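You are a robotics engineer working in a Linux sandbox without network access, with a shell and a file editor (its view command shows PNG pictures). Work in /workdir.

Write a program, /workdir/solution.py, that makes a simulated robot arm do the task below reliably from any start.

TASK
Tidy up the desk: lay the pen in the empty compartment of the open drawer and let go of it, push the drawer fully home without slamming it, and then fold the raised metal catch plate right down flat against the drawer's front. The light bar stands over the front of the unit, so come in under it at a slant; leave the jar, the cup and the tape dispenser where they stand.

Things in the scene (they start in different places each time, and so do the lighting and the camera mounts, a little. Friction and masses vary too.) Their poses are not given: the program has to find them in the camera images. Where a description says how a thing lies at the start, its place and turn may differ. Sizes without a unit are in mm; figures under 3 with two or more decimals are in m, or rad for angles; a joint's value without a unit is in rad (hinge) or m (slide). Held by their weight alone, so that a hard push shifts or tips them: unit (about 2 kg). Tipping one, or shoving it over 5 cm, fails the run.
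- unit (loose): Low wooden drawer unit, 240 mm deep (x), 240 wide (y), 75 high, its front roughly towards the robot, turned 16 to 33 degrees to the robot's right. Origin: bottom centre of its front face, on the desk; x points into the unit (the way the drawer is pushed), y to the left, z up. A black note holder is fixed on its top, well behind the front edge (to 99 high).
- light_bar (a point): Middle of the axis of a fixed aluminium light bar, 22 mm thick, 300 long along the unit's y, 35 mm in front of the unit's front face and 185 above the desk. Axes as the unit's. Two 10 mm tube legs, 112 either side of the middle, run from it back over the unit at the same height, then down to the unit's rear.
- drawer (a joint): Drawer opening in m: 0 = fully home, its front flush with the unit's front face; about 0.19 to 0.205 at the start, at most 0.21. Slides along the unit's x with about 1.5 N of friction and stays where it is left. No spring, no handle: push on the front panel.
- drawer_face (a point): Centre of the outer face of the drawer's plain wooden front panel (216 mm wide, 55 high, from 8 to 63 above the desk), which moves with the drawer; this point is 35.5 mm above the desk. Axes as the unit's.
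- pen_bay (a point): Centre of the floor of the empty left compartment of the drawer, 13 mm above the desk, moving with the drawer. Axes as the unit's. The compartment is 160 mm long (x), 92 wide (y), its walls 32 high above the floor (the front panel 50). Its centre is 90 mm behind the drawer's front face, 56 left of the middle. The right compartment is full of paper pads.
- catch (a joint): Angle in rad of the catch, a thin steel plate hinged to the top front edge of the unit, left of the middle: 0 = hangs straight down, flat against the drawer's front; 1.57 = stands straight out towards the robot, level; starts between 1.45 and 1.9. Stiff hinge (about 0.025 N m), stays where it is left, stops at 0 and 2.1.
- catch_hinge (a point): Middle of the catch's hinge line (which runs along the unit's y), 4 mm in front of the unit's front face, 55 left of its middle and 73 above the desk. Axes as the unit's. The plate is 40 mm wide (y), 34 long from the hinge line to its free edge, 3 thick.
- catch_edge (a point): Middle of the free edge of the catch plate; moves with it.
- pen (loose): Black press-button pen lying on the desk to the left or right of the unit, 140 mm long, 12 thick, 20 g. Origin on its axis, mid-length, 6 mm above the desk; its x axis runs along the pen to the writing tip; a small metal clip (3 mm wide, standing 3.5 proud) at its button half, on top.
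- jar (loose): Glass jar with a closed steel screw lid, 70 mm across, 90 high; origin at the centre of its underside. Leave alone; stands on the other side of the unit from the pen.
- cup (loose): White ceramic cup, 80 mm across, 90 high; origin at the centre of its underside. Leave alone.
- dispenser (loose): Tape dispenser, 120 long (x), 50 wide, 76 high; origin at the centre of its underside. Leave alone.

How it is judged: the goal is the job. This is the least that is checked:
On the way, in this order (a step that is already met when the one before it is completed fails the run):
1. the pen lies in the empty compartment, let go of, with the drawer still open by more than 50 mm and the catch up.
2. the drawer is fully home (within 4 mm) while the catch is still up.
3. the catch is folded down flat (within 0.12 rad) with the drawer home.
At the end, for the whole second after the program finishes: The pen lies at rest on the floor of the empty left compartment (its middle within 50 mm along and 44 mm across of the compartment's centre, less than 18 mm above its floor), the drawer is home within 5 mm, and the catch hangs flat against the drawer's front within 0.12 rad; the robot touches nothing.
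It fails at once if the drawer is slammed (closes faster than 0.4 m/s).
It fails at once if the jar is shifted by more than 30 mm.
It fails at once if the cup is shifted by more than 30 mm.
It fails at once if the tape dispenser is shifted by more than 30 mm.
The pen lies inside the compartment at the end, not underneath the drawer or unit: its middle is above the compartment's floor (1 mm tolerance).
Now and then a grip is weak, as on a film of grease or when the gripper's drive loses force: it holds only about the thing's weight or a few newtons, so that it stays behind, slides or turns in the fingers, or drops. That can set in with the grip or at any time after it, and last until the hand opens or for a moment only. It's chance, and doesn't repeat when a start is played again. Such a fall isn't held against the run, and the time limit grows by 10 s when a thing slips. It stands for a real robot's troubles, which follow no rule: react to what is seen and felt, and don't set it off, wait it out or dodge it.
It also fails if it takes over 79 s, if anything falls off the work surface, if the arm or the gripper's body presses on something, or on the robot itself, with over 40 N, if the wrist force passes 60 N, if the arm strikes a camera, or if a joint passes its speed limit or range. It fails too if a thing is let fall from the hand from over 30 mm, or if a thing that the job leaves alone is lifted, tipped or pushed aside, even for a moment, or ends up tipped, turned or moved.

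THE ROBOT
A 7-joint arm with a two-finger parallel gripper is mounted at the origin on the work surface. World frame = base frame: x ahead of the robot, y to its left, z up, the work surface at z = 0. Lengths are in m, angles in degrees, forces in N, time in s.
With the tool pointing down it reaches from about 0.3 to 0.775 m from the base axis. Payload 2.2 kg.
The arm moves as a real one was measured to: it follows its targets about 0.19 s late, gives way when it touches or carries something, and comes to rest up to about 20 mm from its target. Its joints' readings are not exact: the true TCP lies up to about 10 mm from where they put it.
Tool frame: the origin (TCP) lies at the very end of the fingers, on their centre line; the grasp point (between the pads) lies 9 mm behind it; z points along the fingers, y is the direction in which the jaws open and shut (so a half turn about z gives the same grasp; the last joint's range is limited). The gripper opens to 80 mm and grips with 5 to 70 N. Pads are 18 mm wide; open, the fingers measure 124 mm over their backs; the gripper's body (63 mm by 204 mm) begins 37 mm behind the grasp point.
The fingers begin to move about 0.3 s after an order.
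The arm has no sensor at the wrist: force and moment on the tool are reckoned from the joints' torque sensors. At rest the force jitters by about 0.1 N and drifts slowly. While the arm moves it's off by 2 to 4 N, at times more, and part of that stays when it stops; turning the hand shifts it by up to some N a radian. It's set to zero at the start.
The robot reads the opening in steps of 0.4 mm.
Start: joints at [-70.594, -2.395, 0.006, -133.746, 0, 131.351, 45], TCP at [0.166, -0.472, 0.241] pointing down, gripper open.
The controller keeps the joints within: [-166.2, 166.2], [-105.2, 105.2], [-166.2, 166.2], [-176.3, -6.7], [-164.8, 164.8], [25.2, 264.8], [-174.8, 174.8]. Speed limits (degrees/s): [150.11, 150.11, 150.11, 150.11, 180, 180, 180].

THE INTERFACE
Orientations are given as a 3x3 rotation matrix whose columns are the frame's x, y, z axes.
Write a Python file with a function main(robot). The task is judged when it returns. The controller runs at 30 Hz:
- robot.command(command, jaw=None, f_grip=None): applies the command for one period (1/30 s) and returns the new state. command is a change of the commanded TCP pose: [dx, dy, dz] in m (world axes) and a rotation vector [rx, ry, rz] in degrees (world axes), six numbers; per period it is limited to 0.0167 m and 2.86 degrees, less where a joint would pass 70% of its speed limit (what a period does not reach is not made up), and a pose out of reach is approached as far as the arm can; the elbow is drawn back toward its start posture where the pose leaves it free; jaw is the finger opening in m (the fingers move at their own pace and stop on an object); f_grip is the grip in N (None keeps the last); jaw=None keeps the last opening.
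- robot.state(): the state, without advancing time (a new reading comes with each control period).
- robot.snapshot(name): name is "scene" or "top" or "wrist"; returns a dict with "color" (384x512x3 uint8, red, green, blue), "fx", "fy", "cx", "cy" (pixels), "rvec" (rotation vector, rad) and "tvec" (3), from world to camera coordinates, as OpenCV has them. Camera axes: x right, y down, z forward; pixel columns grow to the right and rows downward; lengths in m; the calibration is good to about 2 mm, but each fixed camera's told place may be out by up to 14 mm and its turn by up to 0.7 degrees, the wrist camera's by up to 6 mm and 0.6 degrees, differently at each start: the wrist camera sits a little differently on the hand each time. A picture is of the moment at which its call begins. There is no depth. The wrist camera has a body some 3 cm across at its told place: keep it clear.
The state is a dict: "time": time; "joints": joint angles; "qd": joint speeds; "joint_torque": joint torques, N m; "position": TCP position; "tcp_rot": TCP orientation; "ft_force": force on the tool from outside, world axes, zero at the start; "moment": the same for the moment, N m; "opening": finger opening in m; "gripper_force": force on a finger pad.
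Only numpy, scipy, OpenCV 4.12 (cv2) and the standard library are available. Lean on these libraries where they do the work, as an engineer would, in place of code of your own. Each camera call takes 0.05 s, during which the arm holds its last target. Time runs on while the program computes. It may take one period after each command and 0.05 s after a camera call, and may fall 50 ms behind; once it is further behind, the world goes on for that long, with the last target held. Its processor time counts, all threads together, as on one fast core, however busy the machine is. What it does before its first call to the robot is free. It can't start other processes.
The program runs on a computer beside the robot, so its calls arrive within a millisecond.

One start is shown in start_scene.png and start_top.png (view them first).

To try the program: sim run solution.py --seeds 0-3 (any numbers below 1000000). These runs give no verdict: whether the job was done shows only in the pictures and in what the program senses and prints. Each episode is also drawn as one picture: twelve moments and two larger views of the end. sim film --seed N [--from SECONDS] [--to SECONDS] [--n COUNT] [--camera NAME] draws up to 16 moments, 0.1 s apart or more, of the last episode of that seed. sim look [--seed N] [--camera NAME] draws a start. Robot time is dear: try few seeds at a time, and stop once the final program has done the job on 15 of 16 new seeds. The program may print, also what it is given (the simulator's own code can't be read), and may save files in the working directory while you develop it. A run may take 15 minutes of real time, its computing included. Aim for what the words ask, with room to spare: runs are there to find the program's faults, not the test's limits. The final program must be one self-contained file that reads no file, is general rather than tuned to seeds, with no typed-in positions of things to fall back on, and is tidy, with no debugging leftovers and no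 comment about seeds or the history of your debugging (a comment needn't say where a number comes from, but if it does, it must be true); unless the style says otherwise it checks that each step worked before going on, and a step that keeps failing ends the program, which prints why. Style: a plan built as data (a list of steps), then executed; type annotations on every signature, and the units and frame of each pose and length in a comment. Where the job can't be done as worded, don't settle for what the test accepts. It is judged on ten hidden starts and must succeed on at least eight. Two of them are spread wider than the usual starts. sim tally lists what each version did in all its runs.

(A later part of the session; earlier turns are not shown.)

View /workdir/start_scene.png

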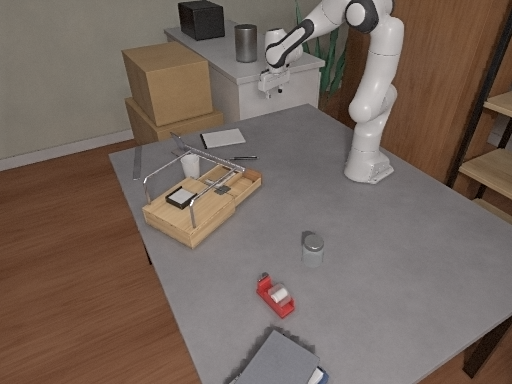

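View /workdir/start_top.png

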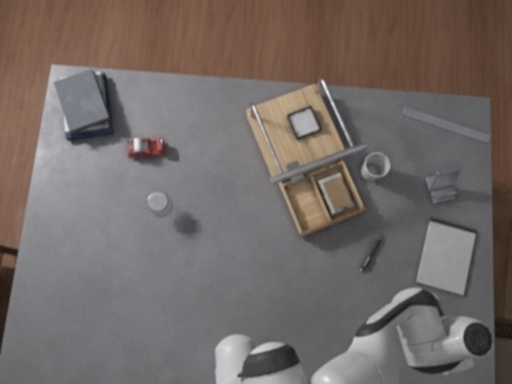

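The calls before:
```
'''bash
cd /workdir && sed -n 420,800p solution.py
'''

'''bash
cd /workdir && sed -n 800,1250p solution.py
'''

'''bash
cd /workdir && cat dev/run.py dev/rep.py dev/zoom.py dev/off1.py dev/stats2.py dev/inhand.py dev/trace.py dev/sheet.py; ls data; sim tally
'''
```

```text
    """Rough pose (world) of the pen on the open desk, with the arm at `joints` (degrees).

    Places in `ruled_out` (m, world) are passed over.
    """
    step = 0.003
    points = desk_grid(PEN_RADIUS, step)
    shade, warmth = relative_shade(top, points), top.sample(top.warmth(), points)
    arm = np.zeros(top.image.shape[:2], np.float32)
    cv2.polylines(arm, [top.project(joint_frames(joints)[:, :3, 3]).astype(np.int32)], False, 1, 80)
    penalty = (2 * np.clip(cv2.blur(shade, (5, 5)) - 0.12, 0, 0.3)
               + 2 * np.clip(warmth - np.median(warmth) - 0.12, 0, 0.2)
               + top.sample(arm, points) + ~in_reach(points))
    for place in ruled_out:
        penalty += np.linalg.norm(points - place, axis=-1) < 0.06
    penalty = cv2.dilate(penalty.astype(np.float32), np.ones((3, 3)))
    pen, score = find_stripe(shade, points, step, 0.3, penalty)
    if score < 0.08:
        raise StepFailed("the top camera does not see the pen")
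    return pen


def find_pen(view: View, around: Array, reach: float, mask: Array) -> Array | None:
    """Pose (world) of the pen in a wrist picture, or None; its x axis points to the tip.

    It is sought within `reach` (m) of `around` (m, world) and taken to lie level at that height;
    `mask` marks the pixels to ignore.
    """
    step, pale = 0.002, view.paleness()
    points = grid(pose(around), reach, reach, step)
    penalty = np.maximum(view.sample(mask, points), ~view.sees(points)) * np.float32(0.5)
    pen, score = find_stripe(view.sample(cv2.blur(pale, (3, 3)), points), points, step, 0.6,
                             penalty)
    if score < 0.2:
        return None
    step = 0.0005
    for _ in range(2):
        points = grid(pen, 0.085, 0.016, step)
        x, y, _ = np.moveaxis(local(pen, points), -1, 0)
        strip = ndimage.gaussian_filter(view.sample(pale, points), (1, 2))
        slope, half = np.gradient(strip, axis=0), round(PEN_RADIUS / step)
        edges = np.minimum(slope[2 * half:], -slope[:-2 * half])  # both sides of the barrel
        offsets = y[half:-half, 0][ndimage.uniform_filter(edges, (3, 15)).argmax(axis=0)]
        barrel = np.abs(x[0]) < 0.045
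        fit = optimize.least_squares(lambda p: np.polyval(p, x[0, barrel]) - offsets[barrel],
                                     [0, 0], loss="soft_l1", f_scale=0.0005).x
        flanks = np.minimum(strip[np.abs(y[:, 0] - 0.009) < 0.002].mean(axis=0),
                            strip[np.abs(y[:, 0] + 0.009) < 0.002].mean(axis=0))
        sides = strip[np.abs(np.abs(y[:, 0]) - 0.004) < 0.001].mean(axis=0)
        fill = ndimage.uniform_filter1d(np.minimum(flanks - sides, 0.5),
                                        round(2 * BARREL_HALF / step), mode="constant")
        middle = x[0, fill.argmax()]
        pen = pen @ pose([middle, np.polyval(fit, middle), 0], turn("z", np.degrees(fit[0])))
    points = grid(pen, 0.07, 0.004, step)
    x, strip = local(pen, points[0])[:, 0], view.sample(view.brightness(), points)
    shine = np.ptp(strip, axis=0)  # the clip shines on the button half
    to_tip = 1 if shine[np.abs(x + 0.03) < 0.015].mean() > shine[np.abs(x - 0.03) < 0.015].mean() else -1
    rise = to_tip * ndimage.gaussian_filter1d(strip.mean(axis=0), 2, order=1)
    cone = x[np.argmax(np.where(to_tip * x > 0.032, rise, -1))]  # where the metal tip begins
    return pen @ pose([cone - to_tip * CONE_X, 0, 0], turn("z", 90 - 90 * to_tip))


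def triangulate_pen(views: Sequence[View], sightings: Sequence[Array]) -> Array:
    """The pen's pose (world) from its level sightings (world poses) in two views."""
    first, second = (apply(pen, [[-0.05, 0, 0], [0.05, 0, 0]]) for pen in sightings)
    if np.dot(first[1] - first[0], second[1] - second[0]) < 0:
        second = second[::-1]
    cameras = [view.matrix @ np.linalg.inv(view.frame)[:3] for view in views]
    ends = cv2.triangulatePoints(*cameras, views[0].project(first).T, views[1].project(second).T)
    back, front = (ends[:3] / ends[3]).T
    along = front - back
    pitch = -np.degrees(np.arcsin(along[2] / np.linalg.norm(along)))
    return pose((back + front) / 2, turn("z", heading(along)) @ turn("y", pitch))


def mount_error(view: View, tool: Array, jaw: float) -> Array:
    """Shift (m, tool frame) from the wrist camera's told place to where it sees the pads from."""
    brightness, seen, expected = view.brightness(), [], []
    down, right = cv2.Sobel(brightness, -1, 0, 1), cv2.Sobel(brightness, -1, 1, 0)
    for side in (1, -1):
        expected.append(apply(tool, PAD_MARK - [0, side * jaw / 2, 0]))
        top_edge, inner_edge = np.zeros((2, 61, 61), np.float32)
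        top_edge[30, 30 - side * np.arange(4, 28)] = -1
        inner_edge[34:44, 30] = side
        score = (np.maximum(cv2.filter2D(down, -1, top_edge), 0)
                 * np.maximum(cv2.filter2D(right, -1, inner_edge), 0))
        origin = view.project(expected[-1]).round().astype(int) - 38
        window = score[origin[1]:origin[1] + 77, origin[0]:origin[0] + 77]
        near_peak = window * (window > 0.7 * window.max())
        seen.append(origin + ndimage.center_of_mass(near_peak)[::-1])
    rays = view.rays(seen)
    pads = view.frame[:3, 3] + rays.mean(axis=0) * jaw / np.linalg.norm(rays[0] - rays[1])
    error = (np.mean(expected, axis=0) - pads) @ tool[:3, :3]
    if not np.linalg.norm(error) < 0.014:
        raise StepFailed("the wrist camera does not see the finger pads where they should be")
    return error


def hand_mask(view: View, tool: Array, jaw: float, with_pen: bool = False) -> Array:
    """1 on the pixels that the fingers (and a held pen) cover, else 0."""
    parts = [corners((-0.012, side * (jaw / 2 - 0.003), 0.002),
                     (0.012, side * (jaw / 2 + 0.026), -0.04)) for side in (-1, 1)]
    if with_pen:
        parts.append(corners((-0.02, -0.009, -0.012), (0.085, 0.009, 0.002)))
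    return silhouette(view, [apply(tool, part) for part in parts])


def silhouette(view: View, solids: Sequence[Array]) -> Array:
    """1 on the pixels that convex solids (corner points, m, world) cover, else 0."""
    mask = np.zeros(view.image.shape[:2], np.float32)
    for solid in solids:
        hull = cv2.convexHull(np.round(view.project(solid) * 16).astype(np.int32))
        cv2.fillConvexPoly(mask, hull, 1.0, shift=4)
    return mask


def edge_samples(unit: Unit) -> tuple[Array, Array, Array, Array]:
    """Points (m, unit frame) along the unit's edges, their tangents, and two flags for each.

    The flags: it moves with the drawer; it is an inner edge, with wood on both sides.
    """
    edges = [(a, b, index > 0, False) for index, box in enumerate(unit.boxes())
             for a, b in itertools.combinations(box, 2) if np.count_nonzero(a - b) == 1]
    face = -unit.opening
    across = [(0, UNIT_TOP, False), (face, PANEL_TOP, True)]
    if unit.opening > 0.03:
        across += [(0, UNIT_TOP - BOARD, False), (face + PANEL_THICK, PANEL_TOP, True)]
    else:
        across += [(face, PANEL_BOTTOM, True)]
        edges += [((face, y, PANEL_BOTTOM), (face, y, PANEL_TOP), True, True)
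                  for y in (-DRAWER_HALF, DRAWER_HALF)]
    if unit.opening > 0.18:
        across += [(face + BAY_X[1], WALL_TOP, True)]
    edges += [((x, -0.1, z), (x, 0.1, z), moves, True) for x, z, moves in across]
    rows = [(point, np.subtract(b, a), moves, is_inner) for a, b, moves, is_inner in edges
            for point in line(a, b, 0.004)[1:-1] if point[0] < 0.1]
    points, tangents, moving, inner = map(np.array, zip(*rows))
    return points, tangents / np.linalg.norm(tangents, axis=1)[:, None], moving, inner


def fit_unit(view: View, unit: Unit, mask: Array, searches: Sequence[int],
             doubt: tuple[float, float, float]) -> Unit:
    """Refine the unit's pose and opening so that its edges lie on those in the picture.

    `searches` are the pixel ranges of the successive passes; the wide ones use the outline only.
    `doubt` (m) says how far off its place, its height and its opening may be. `mask` marks the
    pixels to ignore.
    """
    wood, brightness = 3 * view.tint(), view.brightness()
    solid_wood = ndimage.grey_closing(np.clip(view.warmth(), 0.1, 0.4), 27)
    place, height, opening = doubt
    spread = np.array([place, place, height, 2 * height, 2 * height, 3 * place, opening])
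    start, change = unit, np.zeros(7)

    def changed(by: Array) -> Unit:
        offset = pose(by[:3], Rotation.from_rotvec(by[3:6]).as_matrix())
        return Unit(start.frame @ offset, start.opening + by[6])

    for search in searches:
        fine = search <= 4
        points, tangents, moving, inner = edge_samples(unit)
        pixels = view.project(apply(unit.frame, points))
        along = view.project(apply(unit.frame, points + 1e-3 * tangents)) - pixels
        normals = along[:, ::-1] * [1, -1] / np.linalg.norm(along, axis=1)[:, None]
        reach = np.arange(-search - 1, search + 1.1, 0.5)
        probes = pixels[:, None] + reach[:, None] * normals[:, None]
        solid = silhouette(view, [apply(unit.frame, box) for box in unit.boxes()])
        side = read(solid, pixels[:, None] + np.array([[-2], [2]]) * normals[:, None]) @ [-1, 1]
        plates = np.vstack([plate_outline(angle) for angle in (0, 45, 90, 110)])
        covered = np.maximum(mask, silhouette(view, [apply(unit.frame, plates)]))
        usable = (view.sees(apply(unit.frame, points)) & np.where(inner, fine, np.abs(side) > 0.9)
                  & (read(covered, probes).max(axis=1) == 0))
        outline = np.gradient(read(wood if fine else solid_wood, probes), axis=1) * side[:, None]
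        shading = np.abs(np.gradient(read(brightness, probes), axis=1))
        response = ndimage.gaussian_filter1d(np.where(inner[:, None], shading, outline), 1.5)
        response *= np.exp(-0.3 * (reach / search) ** 2)
        found = usable & (response.max(axis=1) > 0.012)
        if found.sum() < 25:
            raise StepFailed("too little of the unit is in view")
        targets = (pixels + reach[response.argmax(axis=1), None] * normals)[found]
        points = points[found] + np.outer(moving[found], [unit.opening, 0, 0])
        normals, moving, scale = normals[found], moving[found], search / 4

        def errors(by: Array) -> Array:
            trial = changed(by)
            slid = apply(trial.frame, points - np.outer(moving, [trial.opening, 0, 0]))
            return np.sum((view.project(slid) - targets) * normals, axis=1)

        def misfit(by: Array) -> Array:
            robust = np.arcsinh(errors(by) / scale)  # outliers count for little
            return np.r_[robust * 0.4, by / spread]  # neighbours share their errors

        change = optimize.least_squares(misfit, change, x_scale=spread, ftol=1e-4).x
        unit = changed(change)
    agreeing = np.sum(np.abs(errors(change)) < 1.5) / usable.sum()
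    if agreeing < 0.45:
        raise StepFailed(f"only {agreeing:.0%} of the unit's edges match the picture")
    return unit


def catch_angle(view: View, unit: Unit) -> float:
    """The catch's angle (degrees): where the plate's outline parts metal from wood."""
    warmth, angles, scores = np.clip(view.warmth(), 0.05, 0.35), np.arange(-6.0, 121.0), []
    for angle in angles:
        hinge_a, edge_a, edge_b, hinge_b = view.project(apply(unit.frame, plate_outline(angle)))
        centre, score = (hinge_a + edge_a + edge_b + hinge_b) / 4, 0.0
        for start, end in ((edge_a, edge_b), (edge_a, hinge_a), (edge_b, hinge_b)):
            normal = (end - start)[::-1] * [1, -1] / np.linalg.norm(end - start)
            normal *= np.sign(normal @ (start - centre))
            probes = np.linspace(start, end, 20)[:, None] + np.array([[-3], [-1], [1], [3]]) * normal
            score += np.mean(read(warmth, probes) @ [-1, -1, 1, 1]) * (2 if end is edge_b else 1)
        scores.append(score)
    return float(angles[np.argmax(scores)])


def measure_grasp(view: View, tool: Array, lean: float) -> tuple[float, float] | None:
    """How the pen is held, seen against wood: offset (m) and lean (degrees) as in `Grasp`.

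    The barrel's width in the picture gives its depth and so the lean, which is taken to be the
    planned `lean` unless it clearly differs. None if the pen's near end is not in sight.
    """
    warmth = view.warmth()
    pad_column, pad_row = view.project(apply(tool, PAD_MARK))
    rows = np.arange(0, int(pad_row) - 12)
    offsets = np.arange(-48, 48.1, 0.5)
    columns = np.polyval(np.polyfit(*view.project(apply(
        tool, [[0, 0, -GRIP_DEPTH], [PEN_HALF, 0, -GRIP_DEPTH]])).T[::-1], 1), rows)
    pixels = np.dstack([columns[:, None] + offsets, np.repeat(rows[:, None], len(offsets), 1)])
    strip = read(warmth, pixels)
    core = ndimage.uniform_filter1d(strip, 7, axis=1)[:, np.abs(offsets) < 16].min(axis=1)
    wood = np.flatnonzero(ndimage.median_filter(core, 5) > 0.2)
    if not wood.size or wood[-1] > len(rows) - 40:
        return None
    end_row = wood[-1] + 0.5
    barrel = (rows > end_row + 120) & (rows < end_row + 170)  # clear of the tip or button
    if barrel.sum() > 20:
        red = read(view.image[..., 0].astype(np.float32), pixels[barrel])
        slope = ndimage.gaussian_filter(red, (3, 1), order=(0, 1))
        widths = (offsets[np.where(offsets > 14, slope, -1).argmax(axis=1)]
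                  - offsets[np.where(offsets < -14, slope, 1).argmin(axis=1)])
        depths = view.matrix[0, 0] * BARREL_WIDTH / widths
        rays = view.rays(np.c_[columns, rows][barrel])
        x, _, z = local(tool, view.frame[:3, 3] + rays * depths[:, None]).T
        seen = float(np.median(np.degrees(np.arctan2(-z - GRIP_DEPTH, x))))
        print("   lean seen", round(seen, 1), "planned", round(lean, 1))
        if abs(np.radians(seen - lean)) * np.median(x) > 0.005:
            lean = seen
    eye = local(tool, view.frame[:3, 3]) + [0, 0, GRIP_DEPTH]
    ray = view.rays([np.interp(end_row, rows, columns), end_row]) @ tool[:3, :3]
    axis = turn("y", lean)[:, 0]
    length, _ = np.linalg.solve(np.c_[axis, -ray][::2], eye[::2])
    return PEN_HALF - length, lean


# ------------------------------------------------------------------------------------ motion

def joint_frames(joints: Array) -> Array:
    """World poses of the arm's seven joints at the given angles (degrees); z is each one's axis."""
    frames = [pose()]
    for (a, d, alpha), angle in zip(LINKS, joints):
        frames.append(frames[-1] @ pose([a, 0, 0], turn("x", alpha))
                      @ pose([0, 0, d], turn("z", angle)))
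    return np.array(frames[1:])


class Arm:
    """Moves the tool along world poses, making up for the arm's friction and sag."""

    def __init__(self, robot: Any) -> None:
        self.robot = robot
        self.state = robot.state()
        self.targets = deque([self.tool] * LAG_TICKS, maxlen=LAG_TICKS)  # world poses, newest last
        self.error = np.zeros(6)  # m and degrees, world axes
        self.sliding = np.zeros(7)  # -1 to 1: which way each joint is being driven
        self.jaw, self.grip = JAW_OPEN, GRIP_FORCE  # m and N, as ordered
        self.holding = False
        self.mount = np.zeros(3)  # m, tool frame: correction of the wrist camera's place

    @property
    def tool(self) -> Array:
        """The measured tool pose (world)."""
        return pose(self.state["position"], self.state["tcp_rot"])

    @property
    def target(self) -> Array:
        """The tool pose (world) that is being aimed at."""
        return self.targets[-1]

    def friction_lead(self, step: Array) -> Array:
        """Extra command that carries reversing joints across their dead band.

        `step` and the result are a shift (m) and a rotation vector (degrees) in world axes.
        """
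        frames, to_si = joint_frames(self.state["joints"]), np.repeat([1, np.pi / 180], 3)
        axes = frames[:, :3, 2]
        jacobian = np.c_[np.cross(axes, self.state["position"] - frames[:, :3, 3]), axes].T
        joint_step = np.degrees(np.linalg.pinv(jacobian, rcond=0.02) @ (step * to_si))
        before = self.sliding
        self.sliding = np.clip(before + np.clip(joint_step / 0.15, -0.6, 0.6), -1, 1)
        stiffness = jacobian.T @ (TOOL_STIFFNESS[:, None] * jacobian) + np.diag(JOINT_STIFFNESS)
        return jacobian @ np.linalg.solve(stiffness, FRICTION * (self.sliding - before)) / to_si

    def tick(self, target: Array) -> None:
        """One control period towards `target` (world), with PI feedback on the measured pose."""
        tool = self.tool
        error = np.mean([difference(self.targets[age], tool) for age in range(4)], axis=0)
        step = difference(target, self.target) + 0.07 * error
        command = step + 0.3 * (error - self.error) + self.friction_lead(step)
        self.error = error
        self.targets.append(target)
        self.state = self.robot.command(command, jaw=self.jaw, f_grip=self.grip)
        if self.holding and self.state["opening"] < 1.3 * PEN_RADIUS:
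            self.holding = False
            raise StepFailed("the pen slipped out of the fingers")

    def move(self, *poses: Array, speed: float = 0.3, spin: float = 75.0,
             precision: float | None = 0.002) -> None:
        """Move through world poses at `speed` (m/s) and `spin` (degrees/s), rounding corners.

        Then wait until the tool is within `precision` (m) of the last one, unless that is None.
        """
        knots = np.array([to_coords(each) for each in (self.target, *poses)])
        legs = np.diff(knots, axis=0)
        times = np.r_[0, np.cumsum(np.maximum(np.linalg.norm(legs[:, :3], axis=1) / speed,
                                              np.linalg.norm(legs[:, 3:], axis=1) / spin) + 1e-6)]
        ticks = np.arange(-4, times[-1] * RATE + 6) / RATE
        path = np.array([np.interp(ticks, times, column) for column in knots.T]).T
        for coords in ndimage.uniform_filter1d(path, 9, axis=0, mode="nearest"):
            self.tick(from_coords(coords))
            if np.linalg.norm(self.state["ft_force"]) > BUMP_FORCE:
                self.relax()
                raise StepFailed("the hand bumped into something")
        if precision is not None:
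            self.settle(precision)

    def settle(self, precision: float) -> None:
        """Wait until the tool rests within `precision` (m) of its target, or nearly so."""
        for _ in range(int(1.5 * RATE)):
            before = self.tool
            self.tick(self.target)
            error = difference(self.target, self.tool)
            miss = max(np.linalg.norm(error[:3]), np.radians(np.linalg.norm(error[3:])) * 0.1)
            if miss < precision and np.linalg.norm(difference(self.tool, before)[:3]) < 0.0004:
                return
        if miss > precision + 0.005:
            raise StepFailed(f"the arm stays {miss * 1000:.0f} mm from its target")

    def relax(self) -> None:
        """Take back the part of the target that the arm has not reached."""
        here = self.tool
        command = difference(here, self.target) - 0.3 * self.error
        self.targets.extend([here] * LAG_TICKS)
        self.error = np.zeros(6)
        self.state = self.robot.command(command)

    def touch(self, direction: Array, distance: float, speed: float, force: float) -> bool:
        """Advance along `direction` (world) until the resisting force rises by `force` (N).

        Gives up after `distance` (m) at `speed` (m/s). Returns whether something was felt.
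        """
        start, felt = self.target, []
        for count in range(1, int(distance / speed * RATE) + LAG_TICKS + 4):
            self.tick(shifted(start, direction * min(count * speed / RATE, distance)))
            felt.append(-direction @ self.state["ft_force"])
            if count > LAG_TICKS and min(felt[-2:]) > np.median(felt[:-2]) + force:
                self.relax()
                return True
        return False

    def set_jaw(self, jaw: float) -> None:
        """Open or close to `jaw` (m) and wait until the fingers have stopped."""
        self.jaw, openings = jaw, []
        for count in range(int(2.5 * RATE)):
            self.tick(self.target)
            openings.append(self.state["opening"])
            stalled = count > 0.5 * RATE and np.ptp(openings[-4:]) < 0.0005
            if stalled or abs(openings[-1] - jaw) < 0.001:
                return

    def look(self) -> tuple[View, Array]:
        """A wrist picture with the camera's place corrected, and the mask of the hand in it."""
        self.state = self.robot.state()
```

```text
        self.state = self.robot.state()
        view = View.of(self.robot.snapshot("wrist"))
        view = replace(view, frame=shifted(view.frame, self.tool[:3, :3] @ self.mount))
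        return view, hand_mask(view, self.tool, self.state["opening"], self.holding)


# ------------------------------------------------------------------------------------ the job

@dataclass(frozen=True)
class Grasp:
    """How the hand holds the pen, in a pen frame whose x axis points away from the camera."""
    offset: float  # m from the pen's middle towards the camera
    lean: float  # degrees: the hand leans towards the camera's side
    roll: float = 0.0  # degrees about the pen
    skew: float = 0.0  # degrees about the vertical: the closing jaws turn the pen by this

    @property
    def tool(self) -> Array:
        """The tool's pose (pen frame)."""
        rotation = turn("z", self.skew) @ turn("x", self.roll) @ hand_rotation(0, self.lean)
        return pose([-self.offset, 0, 0], rotation) @ pose([0, 0, GRIP_DEPTH])

    @property
    def jaw(self) -> float:
        """The opening (m) with which the fingers come down round the pen."""
        return JAW_PICK + 2 * PAD_HALF * np.tan(np.radians(abs(self.skew)))

    @property
    def cost(self) -> float:
        """How much clearance (m) it must gain to be preferred to a plain grip in the middle."""
        return 0.12 * self.offset + 0.0005 * abs(self.roll) + 0.00015 * abs(self.skew)


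GRASPS = sorted((Grasp(offset, 7 - 330 * offset, roll, skew)  # the lean keeps the wrist off the bar
                 for offset in (0.004, 0.015, 0.026, 0.038) for roll in (0, -4, 4, -8, 8)
                 for skew in (0, -13, 13, -26, 26)), key=lambda grasp: grasp.cost)


def pen_gap(pen: Array, obstacles: Array) -> float:
    """Least distance (m) from a pen at world pose `pen` to the obstacles."""
    return float(np.min(box_distance(local(pen, obstacles[:, :3]), 0, (PEN_HALF, 0, 0))
                        - obstacles[:, 3]) - PEN_RADIUS)


def room_from_above(tool: Array, jaw: float, obstacles: Array) -> float:
    """Least clearance (m) of the hand as it comes straight down to world pose `tool`."""
    near = obstacles[np.linalg.norm(obstacles[:, :2] - tool[:2, 3], axis=1) < 0.15]
    wrist_yaw = to_coords(tool)[3] - heading(tool[:3, 3])
    if not -105 < wrist_yaw < 208:  # beyond the last joint's range
        return -np.inf
    if not len(near):
        return AMPLE_ROOM
    return min(AMPLE_ROOM, *(clearance(shifted(tool, [0, 0, rise]), jaw, near)
                             for rise in (0, 0.035, 0.07, 0.1)))


def plan_grasp(pen: Array, obstacles: Array) -> tuple[Array, Grasp, float]:
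    """The best grasp of a pen at world pose `pen`: its pen frame, itself, its clearance (m)."""
    frames = sorted((pen, pen @ pose(rotation=turn("z", 180))),  # camera towards the base first
                    key=lambda frame: -frame[:2, 0] @ pen[:2, 3])
    best, best_score = (pen, GRASPS[0], -np.inf), -np.inf
    for grasp, frame in itertools.product(GRASPS, frames):
        if AMPLE_ROOM - grasp.cost <= best_score:
            break
        room = room_from_above(frame @ grasp.tool, grasp.jaw, obstacles)
        if grasp.skew:
            turned = frame @ grasp.tool @ np.linalg.inv(replace(grasp, skew=0).tool)
            room = min(room, pen_gap(turned, obstacles))
        if room - grasp.cost > best_score:
            best, best_score = (frame, grasp, room), room - grasp.cost
    return best


def plan_sweep(pen: Array, obstacles: Array) -> tuple[Array, float, Array, float]:
    """The best sideways push of a hemmed-in pen (world pose), by both fingers at once.

    Returns the tool's first pose (world), the opening (m), the push (m, world) and the
    clearance (m). The hand may lean away from what hems the pen in, its camera uppermost.
    """
    options = []
    for side, jaw, (flip, lean) in itertools.product(
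            (1, -1), (0.05, 0.074), ((180, 0), (180, 10), (0, 0), (0, 12), (0, 24), (0, 36))):
        away = side * pen[:3, 1]
        rotation = turn("z", heading(away)) @ turn("y", lean) @ turn("z", flip) @ CAMERA_BEHIND
        behind = (PEN_RADIUS * np.tan(np.radians(45 + lean / 2))
                  + PAD_HALF * np.cos(np.radians(lean)) + 0.005)
        tip_height = PAD_HALF * np.sin(np.radians(lean)) - PEN_RADIUS
        start, push = pose(pen[:3, 3] - away * behind + [0, 0, tip_height], rotation), away * 0.07
        room = min(pen_gap(shifted(pen, push), obstacles) - 0.015,
                   *(room_from_above(shifted(start, push * part), jaw, obstacles)
                     for part in (0, 0.5, 1)))
        options.append((room - 0.00015 * lean - 0.02 * jaw, start, jaw, push, room))
    return max(options, key=lambda option: option[0])[1:]


class Job:
    """The steps of the job, and what is known of the scene (all poses in the world frame)."""

    def __init__(self, robot: Any) -> None:
        self.robot = robot
        self.arm = Arm(robot)
        self.home = self.arm.tool
        self.unit: Unit
        self.top: View  # the top picture, its camera shifted to agree with the wrist camera
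        self.clutter: Array  # obstacle rows
        self.pen: Array  # where the pen was last seen or held
        self.picked_at: Array  # tool pose in which the pen was gripped
        self.grasp: Grasp
        self.not_the_pen: list[Array] = []  # places (m) where a close look found no pen
        self.seen_from_top = True  # the pen's pose comes from the top camera
        self.stowed = False  # the pen has been seen lying in the bay
        self.catch = CATCH_UP[1]  # degrees

    # Poses.

    def obstacles(self) -> Array:
        """Obstacle rows (m, world) of everything but the pen."""
        return np.vstack([self.unit.obstacles(), self.clutter])

    def over_desk(self, frame: Array, height: float) -> Array:
        """A pose raised or lowered to `height` (m) above the desk."""
        return shifted(frame, [0, 0, self.unit.frame[2, 3] + height - frame[2, 3]])

    def survey_pose(self, y: float = 0.01) -> Array:
        """Tool pose from which the camera looks down into the drawer, at `y` (m, drawer frame)."""
        return self.unit.drawer @ pose([0.08, y, HIGH], hand_rotation(BAY_YAW, -6))

    def carrying(self, x: float, y: float, z: float, pitch: float) -> Array:
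        """Tool pose with the pen's middle at x, y, z (m, drawer frame), far end pitched down."""
        rotation = turn("z", BAY_YAW) @ turn("y", pitch) @ turn("x", BAY_ROLL)
        return self.unit.drawer @ pose([x, y, z], rotation) @ self.grasp.tool

    def route_to_bay(self) -> list[Array]:
        """Tool poses from above the place of the pick, round the bar's end, to above the bay."""
        frame, lifted = self.unit.frame, self.over_desk(self.picked_at, LOW)
        x, y, z = local(frame, lifted[:3, 3])
        clear_x = BAR_X - 0.135  # m, unit frame: from here back the hand can turn freely
        if x > clear_x and abs(y) > DRAWER_HALF:
            y = np.sign(y) * max(abs(y), BAR_HALF + 0.125)
        way = [pose(apply(frame, [each, y, z]), lifted[:3, :3]) for each in (x, min(x, clear_x))]
        over_bay = self.carrying(*OVER_BAY)
        before = shifted(over_bay, frame[:3, 0] * (clear_x - local(frame, over_bay[:3, 3])[0]))
        return [lifted, *way, before, over_bay]

    def pushing(self, rotation: Array, opening: float) -> Array:
        """Tool pose with the left fingertip on the drawer's face, that being `opening` (m) out."""
        point = np.array([-opening, PUSH_Y, PUSH_Z])
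        return self.unit.frame @ fingertip_pose(rotation, point, np.array([-1.0, 0, 0]))

    def on_plate(self, angle: float, gap: float = 0.0) -> Array:
        """Tool pose with the left fingertip `gap` (m) off the catch, that being at `angle`."""
        along, out = plate_axes(angle)
        point = HINGE + along * 0.022 + out * (PLATE_THICK / 2 + gap)
        return self.unit.frame @ fingertip_pose(slant_rotation(), point, out)

    # The pen.

    def locate_unit(self) -> None:
        """Calibrate the wrist camera and find the unit, first from the top, then from close by."""
        arm = self.arm
        arm.move(self.home, precision=None)
        arm.mount += mount_error(arm.look()[0], arm.tool, arm.state["opening"])
        top, joints = View.of(self.robot.snapshot("top")), arm.state["joints"]
        self.unit = rough = fit_unit(top, find_unit(top), np.zeros(top.image.shape[:2], np.float32),
                                     (5, 5), (0.01, 0.0005, 0.003))
        arm.move(self.survey_pose(), spin=80, precision=0.005)
        view, mask = arm.look()
        self.unit = fit_unit(view, rough, mask, (50, 25, 12, 6, 4, 3), (0.03, 0.006, 0.008))
        self.top = replace(top, frame=shifted(
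            top.frame, (self.unit.drawer[:3, 3] - rough.drawer[:3, 3]) * [1, 1, 0]))
        self.clutter = find_clutter(self.top, self.unit)
        self.pen = find_pen_from_top(self.top, joints, [])

    def rise_to(self, goal: Array) -> None:
        """Rise, backing away from the light bar if over the drawer, and go to the high `goal`."""
        arm, frame = self.arm, self.unit.frame
        x, y, z = local(frame, arm.target[:3, 3])
        if z < LOW + 0.02:
            back = min(0.0, BAR_X - 0.1 - x) if abs(y) < DRAWER_HALF else 0.0
            arm.move(self.over_desk(shifted(arm.target, frame[:3, 0] * back), LOW), speed=0.2,
                     precision=None)
        arm.jaw = JAW_OPEN
        arm.move(self.over_desk(arm.target, HIGH), goal, precision=0.005)

    def pen_on_unit(self) -> bool:
        """Whether some of the pen, as last known, is over the unit or its drawer."""
        return bool(self.unit.covers(apply(self.pen, line((-0.06, 0, 0), (0.06, 0, 0)))).any())

    def locate_pen(self) -> None:
        """Measure the pen's pose from above, and note whether it lies in the bay."""
        if self.arm.holding:
            self.put_pen_back()
        if not self.pen_on_unit():
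            self.locate_pen_on_desk()
        if self.pen_on_unit():
            self.locate_pen_on_unit()

    def lose_pen(self) -> NoReturn:
        """Fail the step for want of a pen, having asked the top camera where to look next."""
        self.not_the_pen.append(self.pen[:3, 3])
        self.arm.move(self.home, precision=0.01)
        top = replace(self.top, image=self.robot.snapshot("top")["color"])
        self.pen = find_pen_from_top(top, self.arm.state["joints"], self.not_the_pen)
        self.seen_from_top = True
        raise StepFailed("the pen is not where it was expected")

    def locate_pen_on_desk(self) -> None:
        """Look down on the pen's last known place, with the hand turned ready to grip it."""
        frame, grasp, _ = plan_grasp(self.pen, self.obstacles())
        self.rise_to(self.over_desk(frame @ Grasp(0.02, 0, skew=grasp.skew).tool, HIGH))
        view, mask = self.arm.look()
        pen = find_pen(view, self.over_desk(self.pen, PEN_RADIUS)[:3, 3], 0.18, mask)
        if pen is None:
            self.lose_pen()
        miss = pen[:3, 1] @ (pen - self.pen)[:3, 3]  # m, across the pen
        if self.seen_from_top and abs(miss) < 0.025:  # the things near by are as far out
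            self.clutter[:, :3] += pen[:3, 1] * miss
        self.pen, self.seen_from_top, self.not_the_pen = pen, False, []

    def sight_pen_on_unit(self, y: float) -> tuple[View, Array]:
        """Look down from `y` (m); the view and the pen, taken to be at floor level (drawer frame)."""
        self.rise_to(self.survey_pose(y))
        view, mask = self.arm.look()
        self.unit = fit_unit(view, self.unit, mask, (20, 10, 6, 4, 3), (0.006, 0.004, 0.003))
        view = replace(view, frame=np.linalg.inv(self.unit.drawer) @ view.frame)
        around = [*local(self.unit.drawer, self.pen[:3, 3])[:2], FLOOR + PEN_RADIUS]
        pen = find_pen(view, np.array(around), 0.16, mask)
        if pen is None:
            self.lose_pen()
        return view, pen

    def locate_pen_on_unit(self) -> None:
        """See whether the pen lies in the bay; if not, take a second view for its height."""
        y = np.clip(local(self.unit.drawer, self.pen[:3, 3])[1], -0.03, 0.03)
        view, pen = self.sight_pen_on_unit(y)
        ends = apply(pen, [[-0.064, 0, 0], [0.064, 0, 0]])[:, :2]
        print("   pen", (ends * 1000).round().tolist())
        low, high = np.transpose([BAY_X, BAY_Y])
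        self.stowed = bool(np.all((ends > low) & (ends < high)))  # an end on a wall shows outside
        if not self.stowed:
            second_view, second = self.sight_pen_on_unit(y - np.copysign(0.08, y))
            pen = triangulate_pen([view, second_view], [pen, second])
        self.pen = self.unit.drawer @ pen
        if not self.pen_on_unit():
            self.locate_pen_on_desk()

    def pen_is_free(self) -> bool:
        """Whether the pen needs no moving before it can be gripped."""
        return self.stowed or plan_grasp(self.pen, self.obstacles())[2] > 0.005

    def sweep_pen(self) -> None:
        """Push a hemmed-in pen sideways into the open, if that leaves the hand more room."""
        arm, obstacles = self.arm, self.obstacles()
        start, jaw, push, room = plan_sweep(self.pen, obstacles)
        if room < max(plan_grasp(self.pen, obstacles)[2], 0.002):
            return
        arm.jaw = jaw
        arm.move(self.over_desk(start, HIGH), shifted(start, [0, 0, 0.05]), spin=50,
                 precision=0.004)
        arm.move(shifted(start, [0, 0, 0.014]), speed=0.1)
        arm.touch(DOWN, 0.028, 0.02, 3.0)
        low = shifted(arm.target, [0, 0, 0.002])
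        arm.move(low, shifted(low, push), speed=0.05, precision=None)
        self.pen = shifted(self.pen, push)
        self.locate_pen()

    def pick_pen(self) -> None:
        """Feel for the surface with the fingers astride the pen, grip it and lift it."""
        arm = self.arm
        frame, grasp, room = plan_grasp(self.pen, self.obstacles())
        print("  ", grasp, round(room * 1000))
        if room < 0.001:
            raise StepFailed("there is no room for the hand round the pen")
        arm.jaw, arm.grip = grasp.jaw, GRIP_FORCE
        arm.move(self.over_desk(frame @ grasp.tool, HIGH), shifted(frame @ grasp.tool, [0, 0, 0.1]),
                 precision=0.004)
        raised = self.pen_on_unit()  # then there may be nothing under it to feel
        if not raised:
            view, mask = arm.look()
            closer = find_pen(view, self.pen[:3, 3], 0.09, mask)
            if closer is not None:
                frame = closer @ pose(rotation=turn("z", 180 * (closer[:3, 0] @ frame[:3, 0] < 0)))
        self.pen = frame
        arm.move(shifted(frame @ grasp.tool, [0, 0, 0.014]), speed=0.15)
        arm.touch(DOWN, 0.018 if raised else 0.03, 0.02, 3.0)
        arm.set_jaw(0.0)
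        if not 1.5 * PEN_RADIUS < arm.state["opening"] < 2.9 * PEN_RADIUS:
            arm.set_jaw(JAW_RELEASE)
            raise StepFailed("the fingers did not close on the pen")
        arm.holding, self.grasp, self.picked_at = True, Grasp(grasp.offset, grasp.lean), arm.target

    def carry_pen(self) -> None:
        """Bring the pen to above the bay, and measure the drawer and how the pen is held."""
        arm, route = self.arm, self.route_to_bay()
        try:
            arm.move(route[0], speed=0.15, precision=None)
            arm.move(*route[1:], speed=0.22, precision=0.003)
        finally:
            if arm.tool[2, 3] > self.picked_at[2, 3] + 0.02:
                self.pen = self.over_desk(arm.tool @ np.linalg.inv(self.grasp.tool), PEN_RADIUS)
        view, mask = arm.look()
        held = measure_grasp(view, arm.tool, self.grasp.lean)
        print("   held", held)
        if held is None:
            raise StepFailed("the pen's end is not in sight")
        self.unit = fit_unit(view, self.unit, mask, (20, 10, 6, 4, 3), (0.005, 0.002, 0.001))
        self.grasp = Grasp(*held)
        obstacles = self.unit.obstacles()
        room = min(clearance(self.carrying(*point), JAW_RELEASE, obstacles) for point in INTO_BAY)
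        print("   room", round(room * 1000, 1))
        if room < 0.003:
            raise StepFailed("the pen has shifted too far in the fingers")

    def put_pen_back(self) -> None:
        """Lay a badly held pen down where it came from, with a grip light enough to level it."""
        arm, route = self.arm, self.route_to_bay()
        if self.unit.covers(arm.target[:3, 3]):
            arm.move(*route[-2::-1], speed=0.22, precision=0.005)
        else:
            arm.move(route[0], speed=0.15, precision=0.005)
        arm.grip = 5.0
        self.pen = self.picked_at @ np.linalg.inv(self.grasp.tool)
        arm.move(shifted(self.picked_at, [0, 0, 0.002]), speed=0.08)
        arm.holding = False
        arm.set_jaw(JAW_PICK)

    def lay_pen(self) -> None:
        """Thread the pen under the catch, set it on the bay's floor and let go."""
        arm, path = self.arm, [self.carrying(*point) for point in INTO_BAY]
        self.pen = path[-1] @ np.linalg.inv(self.grasp.tool)
        arm.move(*path[:2], speed=0.06, spin=20)
        arm.move(*path[2:], speed=0.035, spin=14, precision=None)
        arm.touch(DOWN, 0.016, 0.02, 2.5)
        arm.holding = False
        arm.set_jaw(JAW_RELEASE)

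    # The drawer and the catch.

    def start_drawer(self) -> None:
        """Push the drawer half way with the hand upright: it is too near the base to slant it."""
        arm, rotation, half_way = self.arm, hand_rotation(BAY_YAW), 0.105
        start = self.pushing(rotation, self.unit.opening + 0.022)
        arm.move(self.over_desk(start, LOW), start, speed=0.25, precision=0.004)
        arm.move(self.pushing(rotation, half_way), speed=0.08, precision=0.003)
        self.unit = replace(self.unit, opening=half_way)
        back = self.pushing(rotation, half_way + 0.025)
        arm.move(back, self.over_desk(back, HIGH), precision=None)

    def slant_hand(self) -> None:
        """Tilt the hand in the arm's own plane, where the wrist passes its singularity smoothly."""
        upright, tilted = apply(self.unit.frame, [[-0.08, 0, HIGH], [-0.08, 0, 0.19]])
        bearing = heading(upright)
        self.arm.move(pose(upright, hand_rotation(bearing)), precision=0.005)
        self.arm.move(pose(tilted, hand_rotation(bearing, SLANT)), spin=45, precision=None)

    def inspect_front(self) -> None:
        """Measure the unit, its drawer and its catch from in front, with the hand slanted."""
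        self.arm.move(self.unit.frame @ pose([-0.112, 0.04, 0.15], slant_rotation()), speed=0.2,
                      spin=45, precision=0.004)
        view, mask = self.arm.look()
        self.unit = fit_unit(view, self.unit, mask, (24, 12, 6, 4, 3), (0.008, 0.004, 0.006))
        self.catch = catch_angle(view, self.unit)
        print(f"  drawer open {self.unit.opening * 1000:.1f} mm, catch at {self.catch:.0f} degrees")

    def shut_drawer(self) -> None:
        """Push the drawer home, feeling for its stop, with the catch between the fingers."""
        arm, rotation = self.arm, slant_rotation()
        start = self.pushing(rotation, self.unit.opening + 0.02)
        arm.move(shifted(start, [0, 0, 0.06]), start, speed=0.2, precision=0.004)
        arm.move(self.pushing(rotation, 0.016), speed=0.07, precision=None)
        print("   felt", arm.touch(self.unit.frame[:3, 0], 0.02, 0.014, 2.2),
              (local(self.pushing(rotation, 0), arm.tool[:3, 3]) @ rotation.T * 1000).round(1))
        arm.move(self.pushing(rotation, 0.06), speed=0.15, precision=None)
        self.unit = replace(self.unit, opening=0.0)
        self.inspect_front()

    def fold_catch(self) -> None:
        """Sweep the left fingertip round the hinge, then press the plate against the drawer."""
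        arm, start = self.arm, self.on_plate(self.catch, 0.009)
        arm.move(shifted(start, self.unit.frame[:3, :3] @ [-0.04, 0, 0.01]), start, speed=0.15)
        arm.move(*map(self.on_plate, np.linspace(self.catch, 20, 8)), speed=0.03, precision=None)
        print("   felt", arm.touch(self.unit.frame[:3, 0], 0.015, 0.012, 3.0),
              (local(self.on_plate(0), arm.tool[:3, 3]) @ slant_rotation().T * 1000).round(1))
        arm.move(self.on_plate(0, 0.05), speed=0.15, precision=None)
        self.inspect_front()


@dataclass(frozen=True)
class Step:
    """One step of the plan. Its action raises StepFailed if it notices that it went wrong."""
    name: str
    action: Callable[[], None]
    skip: Callable[[], bool] = lambda: False  # true if there is no need for the step
    check: Callable[[], bool] = lambda: True  # true if, by what was measured, the step worked
    retry_from: str = ""  # the step to go back to after a failure, if not this one
    tries: int = 3


def make_plan(job: Job) -> list[Step]:
    """The steps of the job, in order."""
    def stowed() -> bool:
        return job.stowed

    def drawer_home() -> bool:
        return job.unit.opening < 0.0025

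    find_pen_again = {"retry_from": "find the pen", "tries": 4}
    return [
        Step("find the unit", job.locate_unit, tries=2),
        Step("find the pen", job.locate_pen, tries=4),
        Step("make room round the pen", job.sweep_pen, job.pen_is_free, **find_pen_again),
        Step("grip the pen", job.pick_pen, stowed, **find_pen_again),
        Step("carry the pen", job.carry_pen, stowed, **find_pen_again),
        Step("lay the pen in the bay", job.lay_pen, stowed, **find_pen_again),
        Step("see the pen lie in the bay", job.locate_pen, stowed, stowed, **find_pen_again),
        Step("push the drawer half way", job.start_drawer, tries=2),
        Step("slant the hand", job.slant_hand, tries=2),
        Step("see the catch stand up", job.inspect_front, check=lambda: job.catch > 60, tries=2),
        Step("push the drawer home", job.shut_drawer, check=drawer_home),
        Step("fold the catch", job.fold_catch, check=lambda: job.catch < 6 and drawer_home()),
    ]


def execute(plan: Sequence[Step], clock: Callable[[], float]) -> None:
    """Run the plan, going back after a failed step; stop when one step has failed too often."""
    names, failures, index = [step.name for step in plan], Counter(), 0
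    while index < len(plan):
        step = plan[index]
        try:
            if not step.skip():
                step.action()
                if not step.check():
                    raise StepFailed("what is seen afterwards is not as it should be")
                print(f"{clock():5.1f} s  done: {step.name}")
            index += 1
        except StepFailed as failure:
            failures[step.name] += 1
            print(f"{clock():5.1f} s  failed: {step.name}: {failure}")
            if failures[step.name] >= step.tries:
                print(f"Giving up: '{step.name}' has failed {step.tries} times.")
                return
            index = names.index(step.retry_from or step.name)
    print("The desk is tidy.")


def main(robot: Any) -> None:
    """Tidy the desk."""
    execute(make_plan(Job(robot)), lambda: robot.state()["time"])
```

```text
import sys;sys.path[:0]=['/workdir/dev','/workdir']
import solution,traceback,numpy as np
from rec import Rec
def main(robot):
    r=Rec(robot,'r');tick=solution.Arm.tick;fit=solution.fit_unit
    def t(a,T):
        try: tick(a,T)
        finally: r.notes.append(('t',a.state['time'],a.error.copy(),T))
    def f(v,u,*k):
        o=fit(v,u,*k);r.notes.append(('f',r.state()['time'],v.frame,u.frame,u.opening,o.frame,o.opening,k[1:]));return o
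    solution.Arm.tick=t;solution.fit_unit=f
    try: solution.main(r)
    except Exception: traceback.print_exc(file=sys.stdout)
    finally: r.save()
import sys;sys.path[:0]=['.','dev']
from solution import *
from off1 import draw,desc
import pickle
ims=[];plots=[]
for f in sys.argv[1:]:
    log,sn,notes=pickle.load(open(f,'rb'));print(f)
    for n in notes:
        if n[0]!='f':continue
        u=Unit(n[5],n[6]);print('  %.1f'%n[1],*desc(u))
        k,d,st=[s for s in sn if s[2]['time']<=n[1]][-1]
        if k=='wrist':
            v=replace(View.of(d),frame=n[2]);im=draw(v,u);ims.append(cv2.resize(im,(640,480),interpolation=cv2.INTER_AREA))
    t=np.array([n[1] for n in notes if n[0]=='t']);E=np.array([n[2] for n in notes if n[0]=='t'])
    im=np.full((260,1920,3),255,np.uint8);F=np.array([l[2]['ft_force'] for l in log]);tf=np.array([l[2]['time'] for l in log]);Z=np.array([l[2]['position'][2] for l in log]);S=1920/max(60,t[-1])
    for y in (-5,0,5): cv2.line(im,(0,70-y*6),(1920,70-y*6),(200,200,200));cv2.line(im,(0,200-y*6),(1920,200-y*6),(200,200,200))
    for k in range(0,90,5): cv2.putText(im,str(k),(int(k*S),255),0,.4,(0,0,0))
    for j,c in enumerate([(0,0,255),(0,160,0),(255,0,0)]):
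        cv2.polylines(im,[np.c_[t*S,70-E[:,j]*6e3].astype(np.int32)],False,c);cv2.polylines(im,[np.c_[tf*S,200-F[:,j]*6].astype(np.int32)],False,c)
    cv2.polylines(im,[np.c_[tf*S,135-Z*500].astype(np.int32)],False,(0,0,0));plots.append(im)
while len(ims)%3: ims.append(ims[0]*0)
cv2.imwrite('pics/m.png',np.vstack([np.hstack(ims[i:i+3]) for i in range(0,len(ims),3)]));cv2.imwrite('pics/p.png',np.vstack(plots))
import sys;sys.path[:0]=['.','dev']
from solution import *
from off1 import desc
import pickle
log,sn,notes=pickle.load(open('data/r_72232141.pkl','rb'));N=[n for n in notes if n[0]=='f'];ims=[]
for n in N[5:7]:
    k,d,st=[s for s in sn if s[2]['time']<=n[1]][-1];v=replace(View.of(d),frame=n[2]);m=hand_mask(v,pose(st['position'],st['tcp_rot']),.08)
    u=fit_unit(v,Unit(n[3],n[4]),m,*n[7]);print(desc(u),catch_angle(v,u))
    fr=u.frame@pose([0,0,.0375],np.c_[[0,-1,0],[0,0,-1],[1,0,0]]);g=cv2.convertScaleAbs(v.sample(v.image,grid(fr,.13,.048,.00014))[:,:,::-1],alpha=1.7)
    P=lambda y,z:(int((.13-y)/.00014),int((.0855-z)/.00014))
    for y0,y1,z0,z1 in ((-.12,.12,0,.075),(-.108,.108,.008,.063)):
        for y in np.linspace(y0,y1,25):
            for z in (z0,z1): cv2.circle(g,P(y,z),2,(0,255,0),-1)
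        for z in np.linspace(z0,z1,8):
            for y in (y0,y1): cv2.circle(g,P(y,z),2,(0,255,0),-1)
    v2=View(v.image,v.matrix,np.linalg.inv(u.frame)@v.frame)
    for p in plate_outline(0 if n is N[6] else 90):
        e=v2.frame[:3,3];q=e+(p-e)*(0-e[0])/(p[0]-e[0]);cv2.circle(g,P(q[1],q[2]),4,(0,0,255),-1)
    ims.append(g)
cv2.imwrite('pics/m.png',np.vstack(ims))
import sys;sys.path.insert(0,'.')
from solution import *
import pickle,glob,time
np.set_printoptions(precision=1,suppress=True,linewidth=170)
def draw(v,u,im=None):
    im=cv2.resize(v.image[:,:,::-1],None,fx=2,fy=2,interpolation=cv2.INTER_CUBIC) if im is None else im
    p,t,m,i=edge_samples(u)
    for q,k in zip(v.project(apply(u.frame,p)),i):
        if abs(q).max()<2000: cv2.circle(im,tuple((q*2+.5).round().astype(int)),1,(0,255,255) if k else (0,255,0),-1)
    return im
def desc(u): return u.frame[:3,3]*1e3,Rotation.from_matrix(u.frame[:3,:3]).as_euler('ZYX',degrees=True),round(u.opening*1e3,1)
if __name__=='__main__':
  ims=[]
  for f in sorted(glob.glob('data/p1_*')):
    log,sn,_=pickle.load(open(f,'rb'));top=View.of(sn[0][1]);t=time.process_time()
    u0=find_unit(top);u=fit_unit(top,u0,np.zeros((384,512),np.float32),(5,5),(.01,.0005,.003));print(desc(u0),desc(u),time.process_time()-t)
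    W=[(View.of(d),pose(s['position'],s['tcp_rot']),s['opening']) for n,d,s in sn if n=='wrist']
    m=mount_error(*W[0]);print('mount',m*1e3)
    W=[(replace(v,frame=shifted(v.frame,T[:3,:3]@m)),T,j) for v,T,j in W]
    t=time.process_time();p=find_pen_from_top(top,u,W[0][1][:3,3]);t1=time.process_time();p2=find_pen(W[1][0],p[:3,3],.17,hand_mask(*W[1]));print('pen',p[:3,3]*1e3,p2[:3,3]*1e3,heading(p2[:3,0]),t1-t,time.process_time()-t1)
    im=draw(W[1][0],u)
    for q in W[1][0].project(apply(p2,[[-.07,0,0],[.07,0,0],[.06,0,0]])): cv2.circle(im,tuple((q*2+.5).round().astype(int)),3,(0,0,255),-1)
    ims.append(im)
    g=W[1][0].sample(W[1][0].image,grid(p2,.085,.016,.0005));im[:195,:1023]=cv2.resize(g[:,:,::-1],None,fx=3,fy=3)
    pal=W[1][0].sample(W[1][0].paleness(),grid(p2,.085,.016,.0005));im[195:390,:1023]=cv2.resize(np.clip((pal-3.5)*150,0,255).astype(np.uint8),None,fx=3,fy=3)[...,None]
    for k in (3,2,4,6,7):
        t=time.process_time()
        try: u=fit_unit(W[k][0],u,hand_mask(*W[k]),(50,25,12,6,4,3) if k==3 else (12,6,4,3),(.03,.006,.008) if k==3 else (.004,.003,.001))
        except StepFailed as e: print(e)
        print(k,*desc(u),round(time.process_time()-t,2),catch_angle(W[k][0],u))
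        if k in(3,4): ims.append(draw(W[k][0],u))
  cv2.imwrite('pics/m.png',cv2.resize(np.vstack([np.hstack(ims[:3]),np.hstack(ims[3:])]),None,fx=.66,fy=.66,interpolation=cv2.INTER_AREA))
import sys;sys.path.insert(0,'.')
from solution import *
import pickle,glob,time
from multiprocessing import Pool
d=pickle.load(open(sorted(glob.glob('data/p0_*'))[0],'rb'));q=d['state']['joints'];d=d['top']
def job(i):
    d['color']=cv2.imread(f'looks/top_{i}.png')[:,:,::-1].copy();top=View.of(d);im=d['color'][:,:,::-1].copy();msg=''
    try:
        u=fit_unit(top,find_unit(top),np.zeros((384,512),np.float32),(5,5),(.01,.0005,.003))
        cl=find_clutter(top,u);p=find_pen_from_top(top,q,[]);O=np.vstack([u.obstacles(),cl]);t=time.process_time();f,g,r=plan_grasp(p,O);t=time.process_time()-t
        if r<.012 or g!=GRASPS[0]:
            msg='%d %s room %.0f t%.2f'%(i,(g.offset,g.roll,g.skew),r*1e3,t)
            if r<.006:
                a,jw,b,r2=plan_sweep(p,O);msg+=' lean %.0f'%np.degrees(np.arccos(-a[2,2]))+' sweep %.0f then %.0f'%(r2*1e3,plan_grasp(shifted(p,b),O)[2]*1e3)
        for x in top.project(cl[cl[:,2]>.068,:3]): cv2.circle(im,tuple(x.round().astype(int)),0,(255,0,255))
        for x in top.project(apply(p,[[-.07,0,0],[.07,0,0]])): cv2.circle(im,tuple(x.round().astype(int)),3,(0,255,255),-1)
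    except StepFailed as e: msg='%d %s'%(i,e)
    cv2.putText(im,str(i),(95,280),0,.7,(255,255,255),2)
    return msg,cv2.resize(im[70:290,90:450],None,fx=.55,fy=.55,interpolation=cv2.INTER_AREA)
R=Pool(4).map(job,range(2,141));[print(m) for m,_ in R if m];ims=[i for _,i in R];ims.append(ims[0]*0)
cv2.imwrite('pics/m.png',np.vstack([np.hstack(ims[i:i+10]) for i in range(0,140,10)]))
import sys;sys.path.insert(0,'.')
from solution import *
import pickle
np.set_printoptions(precision=1,suppress=True,linewidth=170)
for f in sys.argv[1:]:
  log,sn,_=pickle.load(open(f,'rb'))
  W=[(View.of(d),pose(s['position'],s['tcp_rot']),s['opening']) for n,d,s in sn if n=='wrist']
  m=mount_error(*W[0]);print('mount',m*1e3)
  for v,T,j in W:
    if not .009<j<.016: continue
    v=replace(v,frame=shifted(v.frame,T[:3,:3]@m));p=v.paleness()
    for r in range(205,311,15):
        g=ndimage.gaussian_filter1d(p[r-5:r+6].mean(0),.8,order=1);u=np.arange(200,320,.1);gi=ndimage.map_coordinates(g,[u],order=3);a,b=u[gi.argmin()],u[gi.argmax()]
        print(r,round(b-a,1),[local(T,v.frame[:3,3]+v.rays([(a+b)/2,r])*409*d/(b-a))*1e3 for d in (.012,.011)])
import sys,pickle,numpy as np
np.set_printoptions(precision=1,suppress=True,linewidth=170)
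log,_,_=pickle.load(open(sys.argv[1],'rb'));a,b,k=float(sys.argv[2]),float(sys.argv[3]),int(sys.argv[4])
c=np.cumsum([l[0][:3] for l in log],0)+log[0][2]['position']
for i,(cmd,j,s) in enumerate(log):
    if a<=s['time']<=b and i%k==0: print('%.2f'%s['time'],s['position']*1e3,'cmd-p',(c[i]-s['position'])*1e3,'F',s['ft_force'],'o %.1f'%(s['opening']*1e3),'%.0f'%s['gripper_force'])
import sys,pickle,cv2,numpy as np
ims=[]
for f in sys.argv[1:]:
    log,sn,_=pickle.load(open(f,'rb'))
    for n,d,st in sn:
        if n=='wrist':
            im=d['color'][:,:,::-1].copy();cv2.putText(im,'%.1f'%st['time'],(5,20),0,.6,(0,255,255));ims.append(im)
while len(ims)%4: ims.append(ims[0]*0)
cv2.imwrite('pics/m.png',np.vstack([np.hstack(ims[i:i+4]) for i in range(0,len(ims),4)]))
model.npz
p0_1799214335953241550.pkl
p0_1799214336588388324.pkl
p1_49506095.pkl
p1_49520300.pkl
r_72156756.pkl
r_72232141.pkl
version 1, dev/probe0.py: 2 runs, on seeds 0-1; peak wrist force 0 N, highest fall 0 mm, largest shift of a thing to be left alone 0 mm
version 2, dev/probe1.py: 2 runs, on seeds 1-2; peak wrist force 1 N, highest fall 0 mm, largest shift of a thing to be left alone 0 mm
version 3, dev/run.py: 2 runs, on seeds 2-3; peak wrist force 8 N, highest fall 2 mm, largest shift of a thing to be left alone 0 mm
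version 4, dev/run.py: 2 runs, on seeds 4-5; peak wrist force 10 N, highest fall 0 mm, largest shift of a thing to be left alone 0 mm
The program as it stands hasn't run.
```

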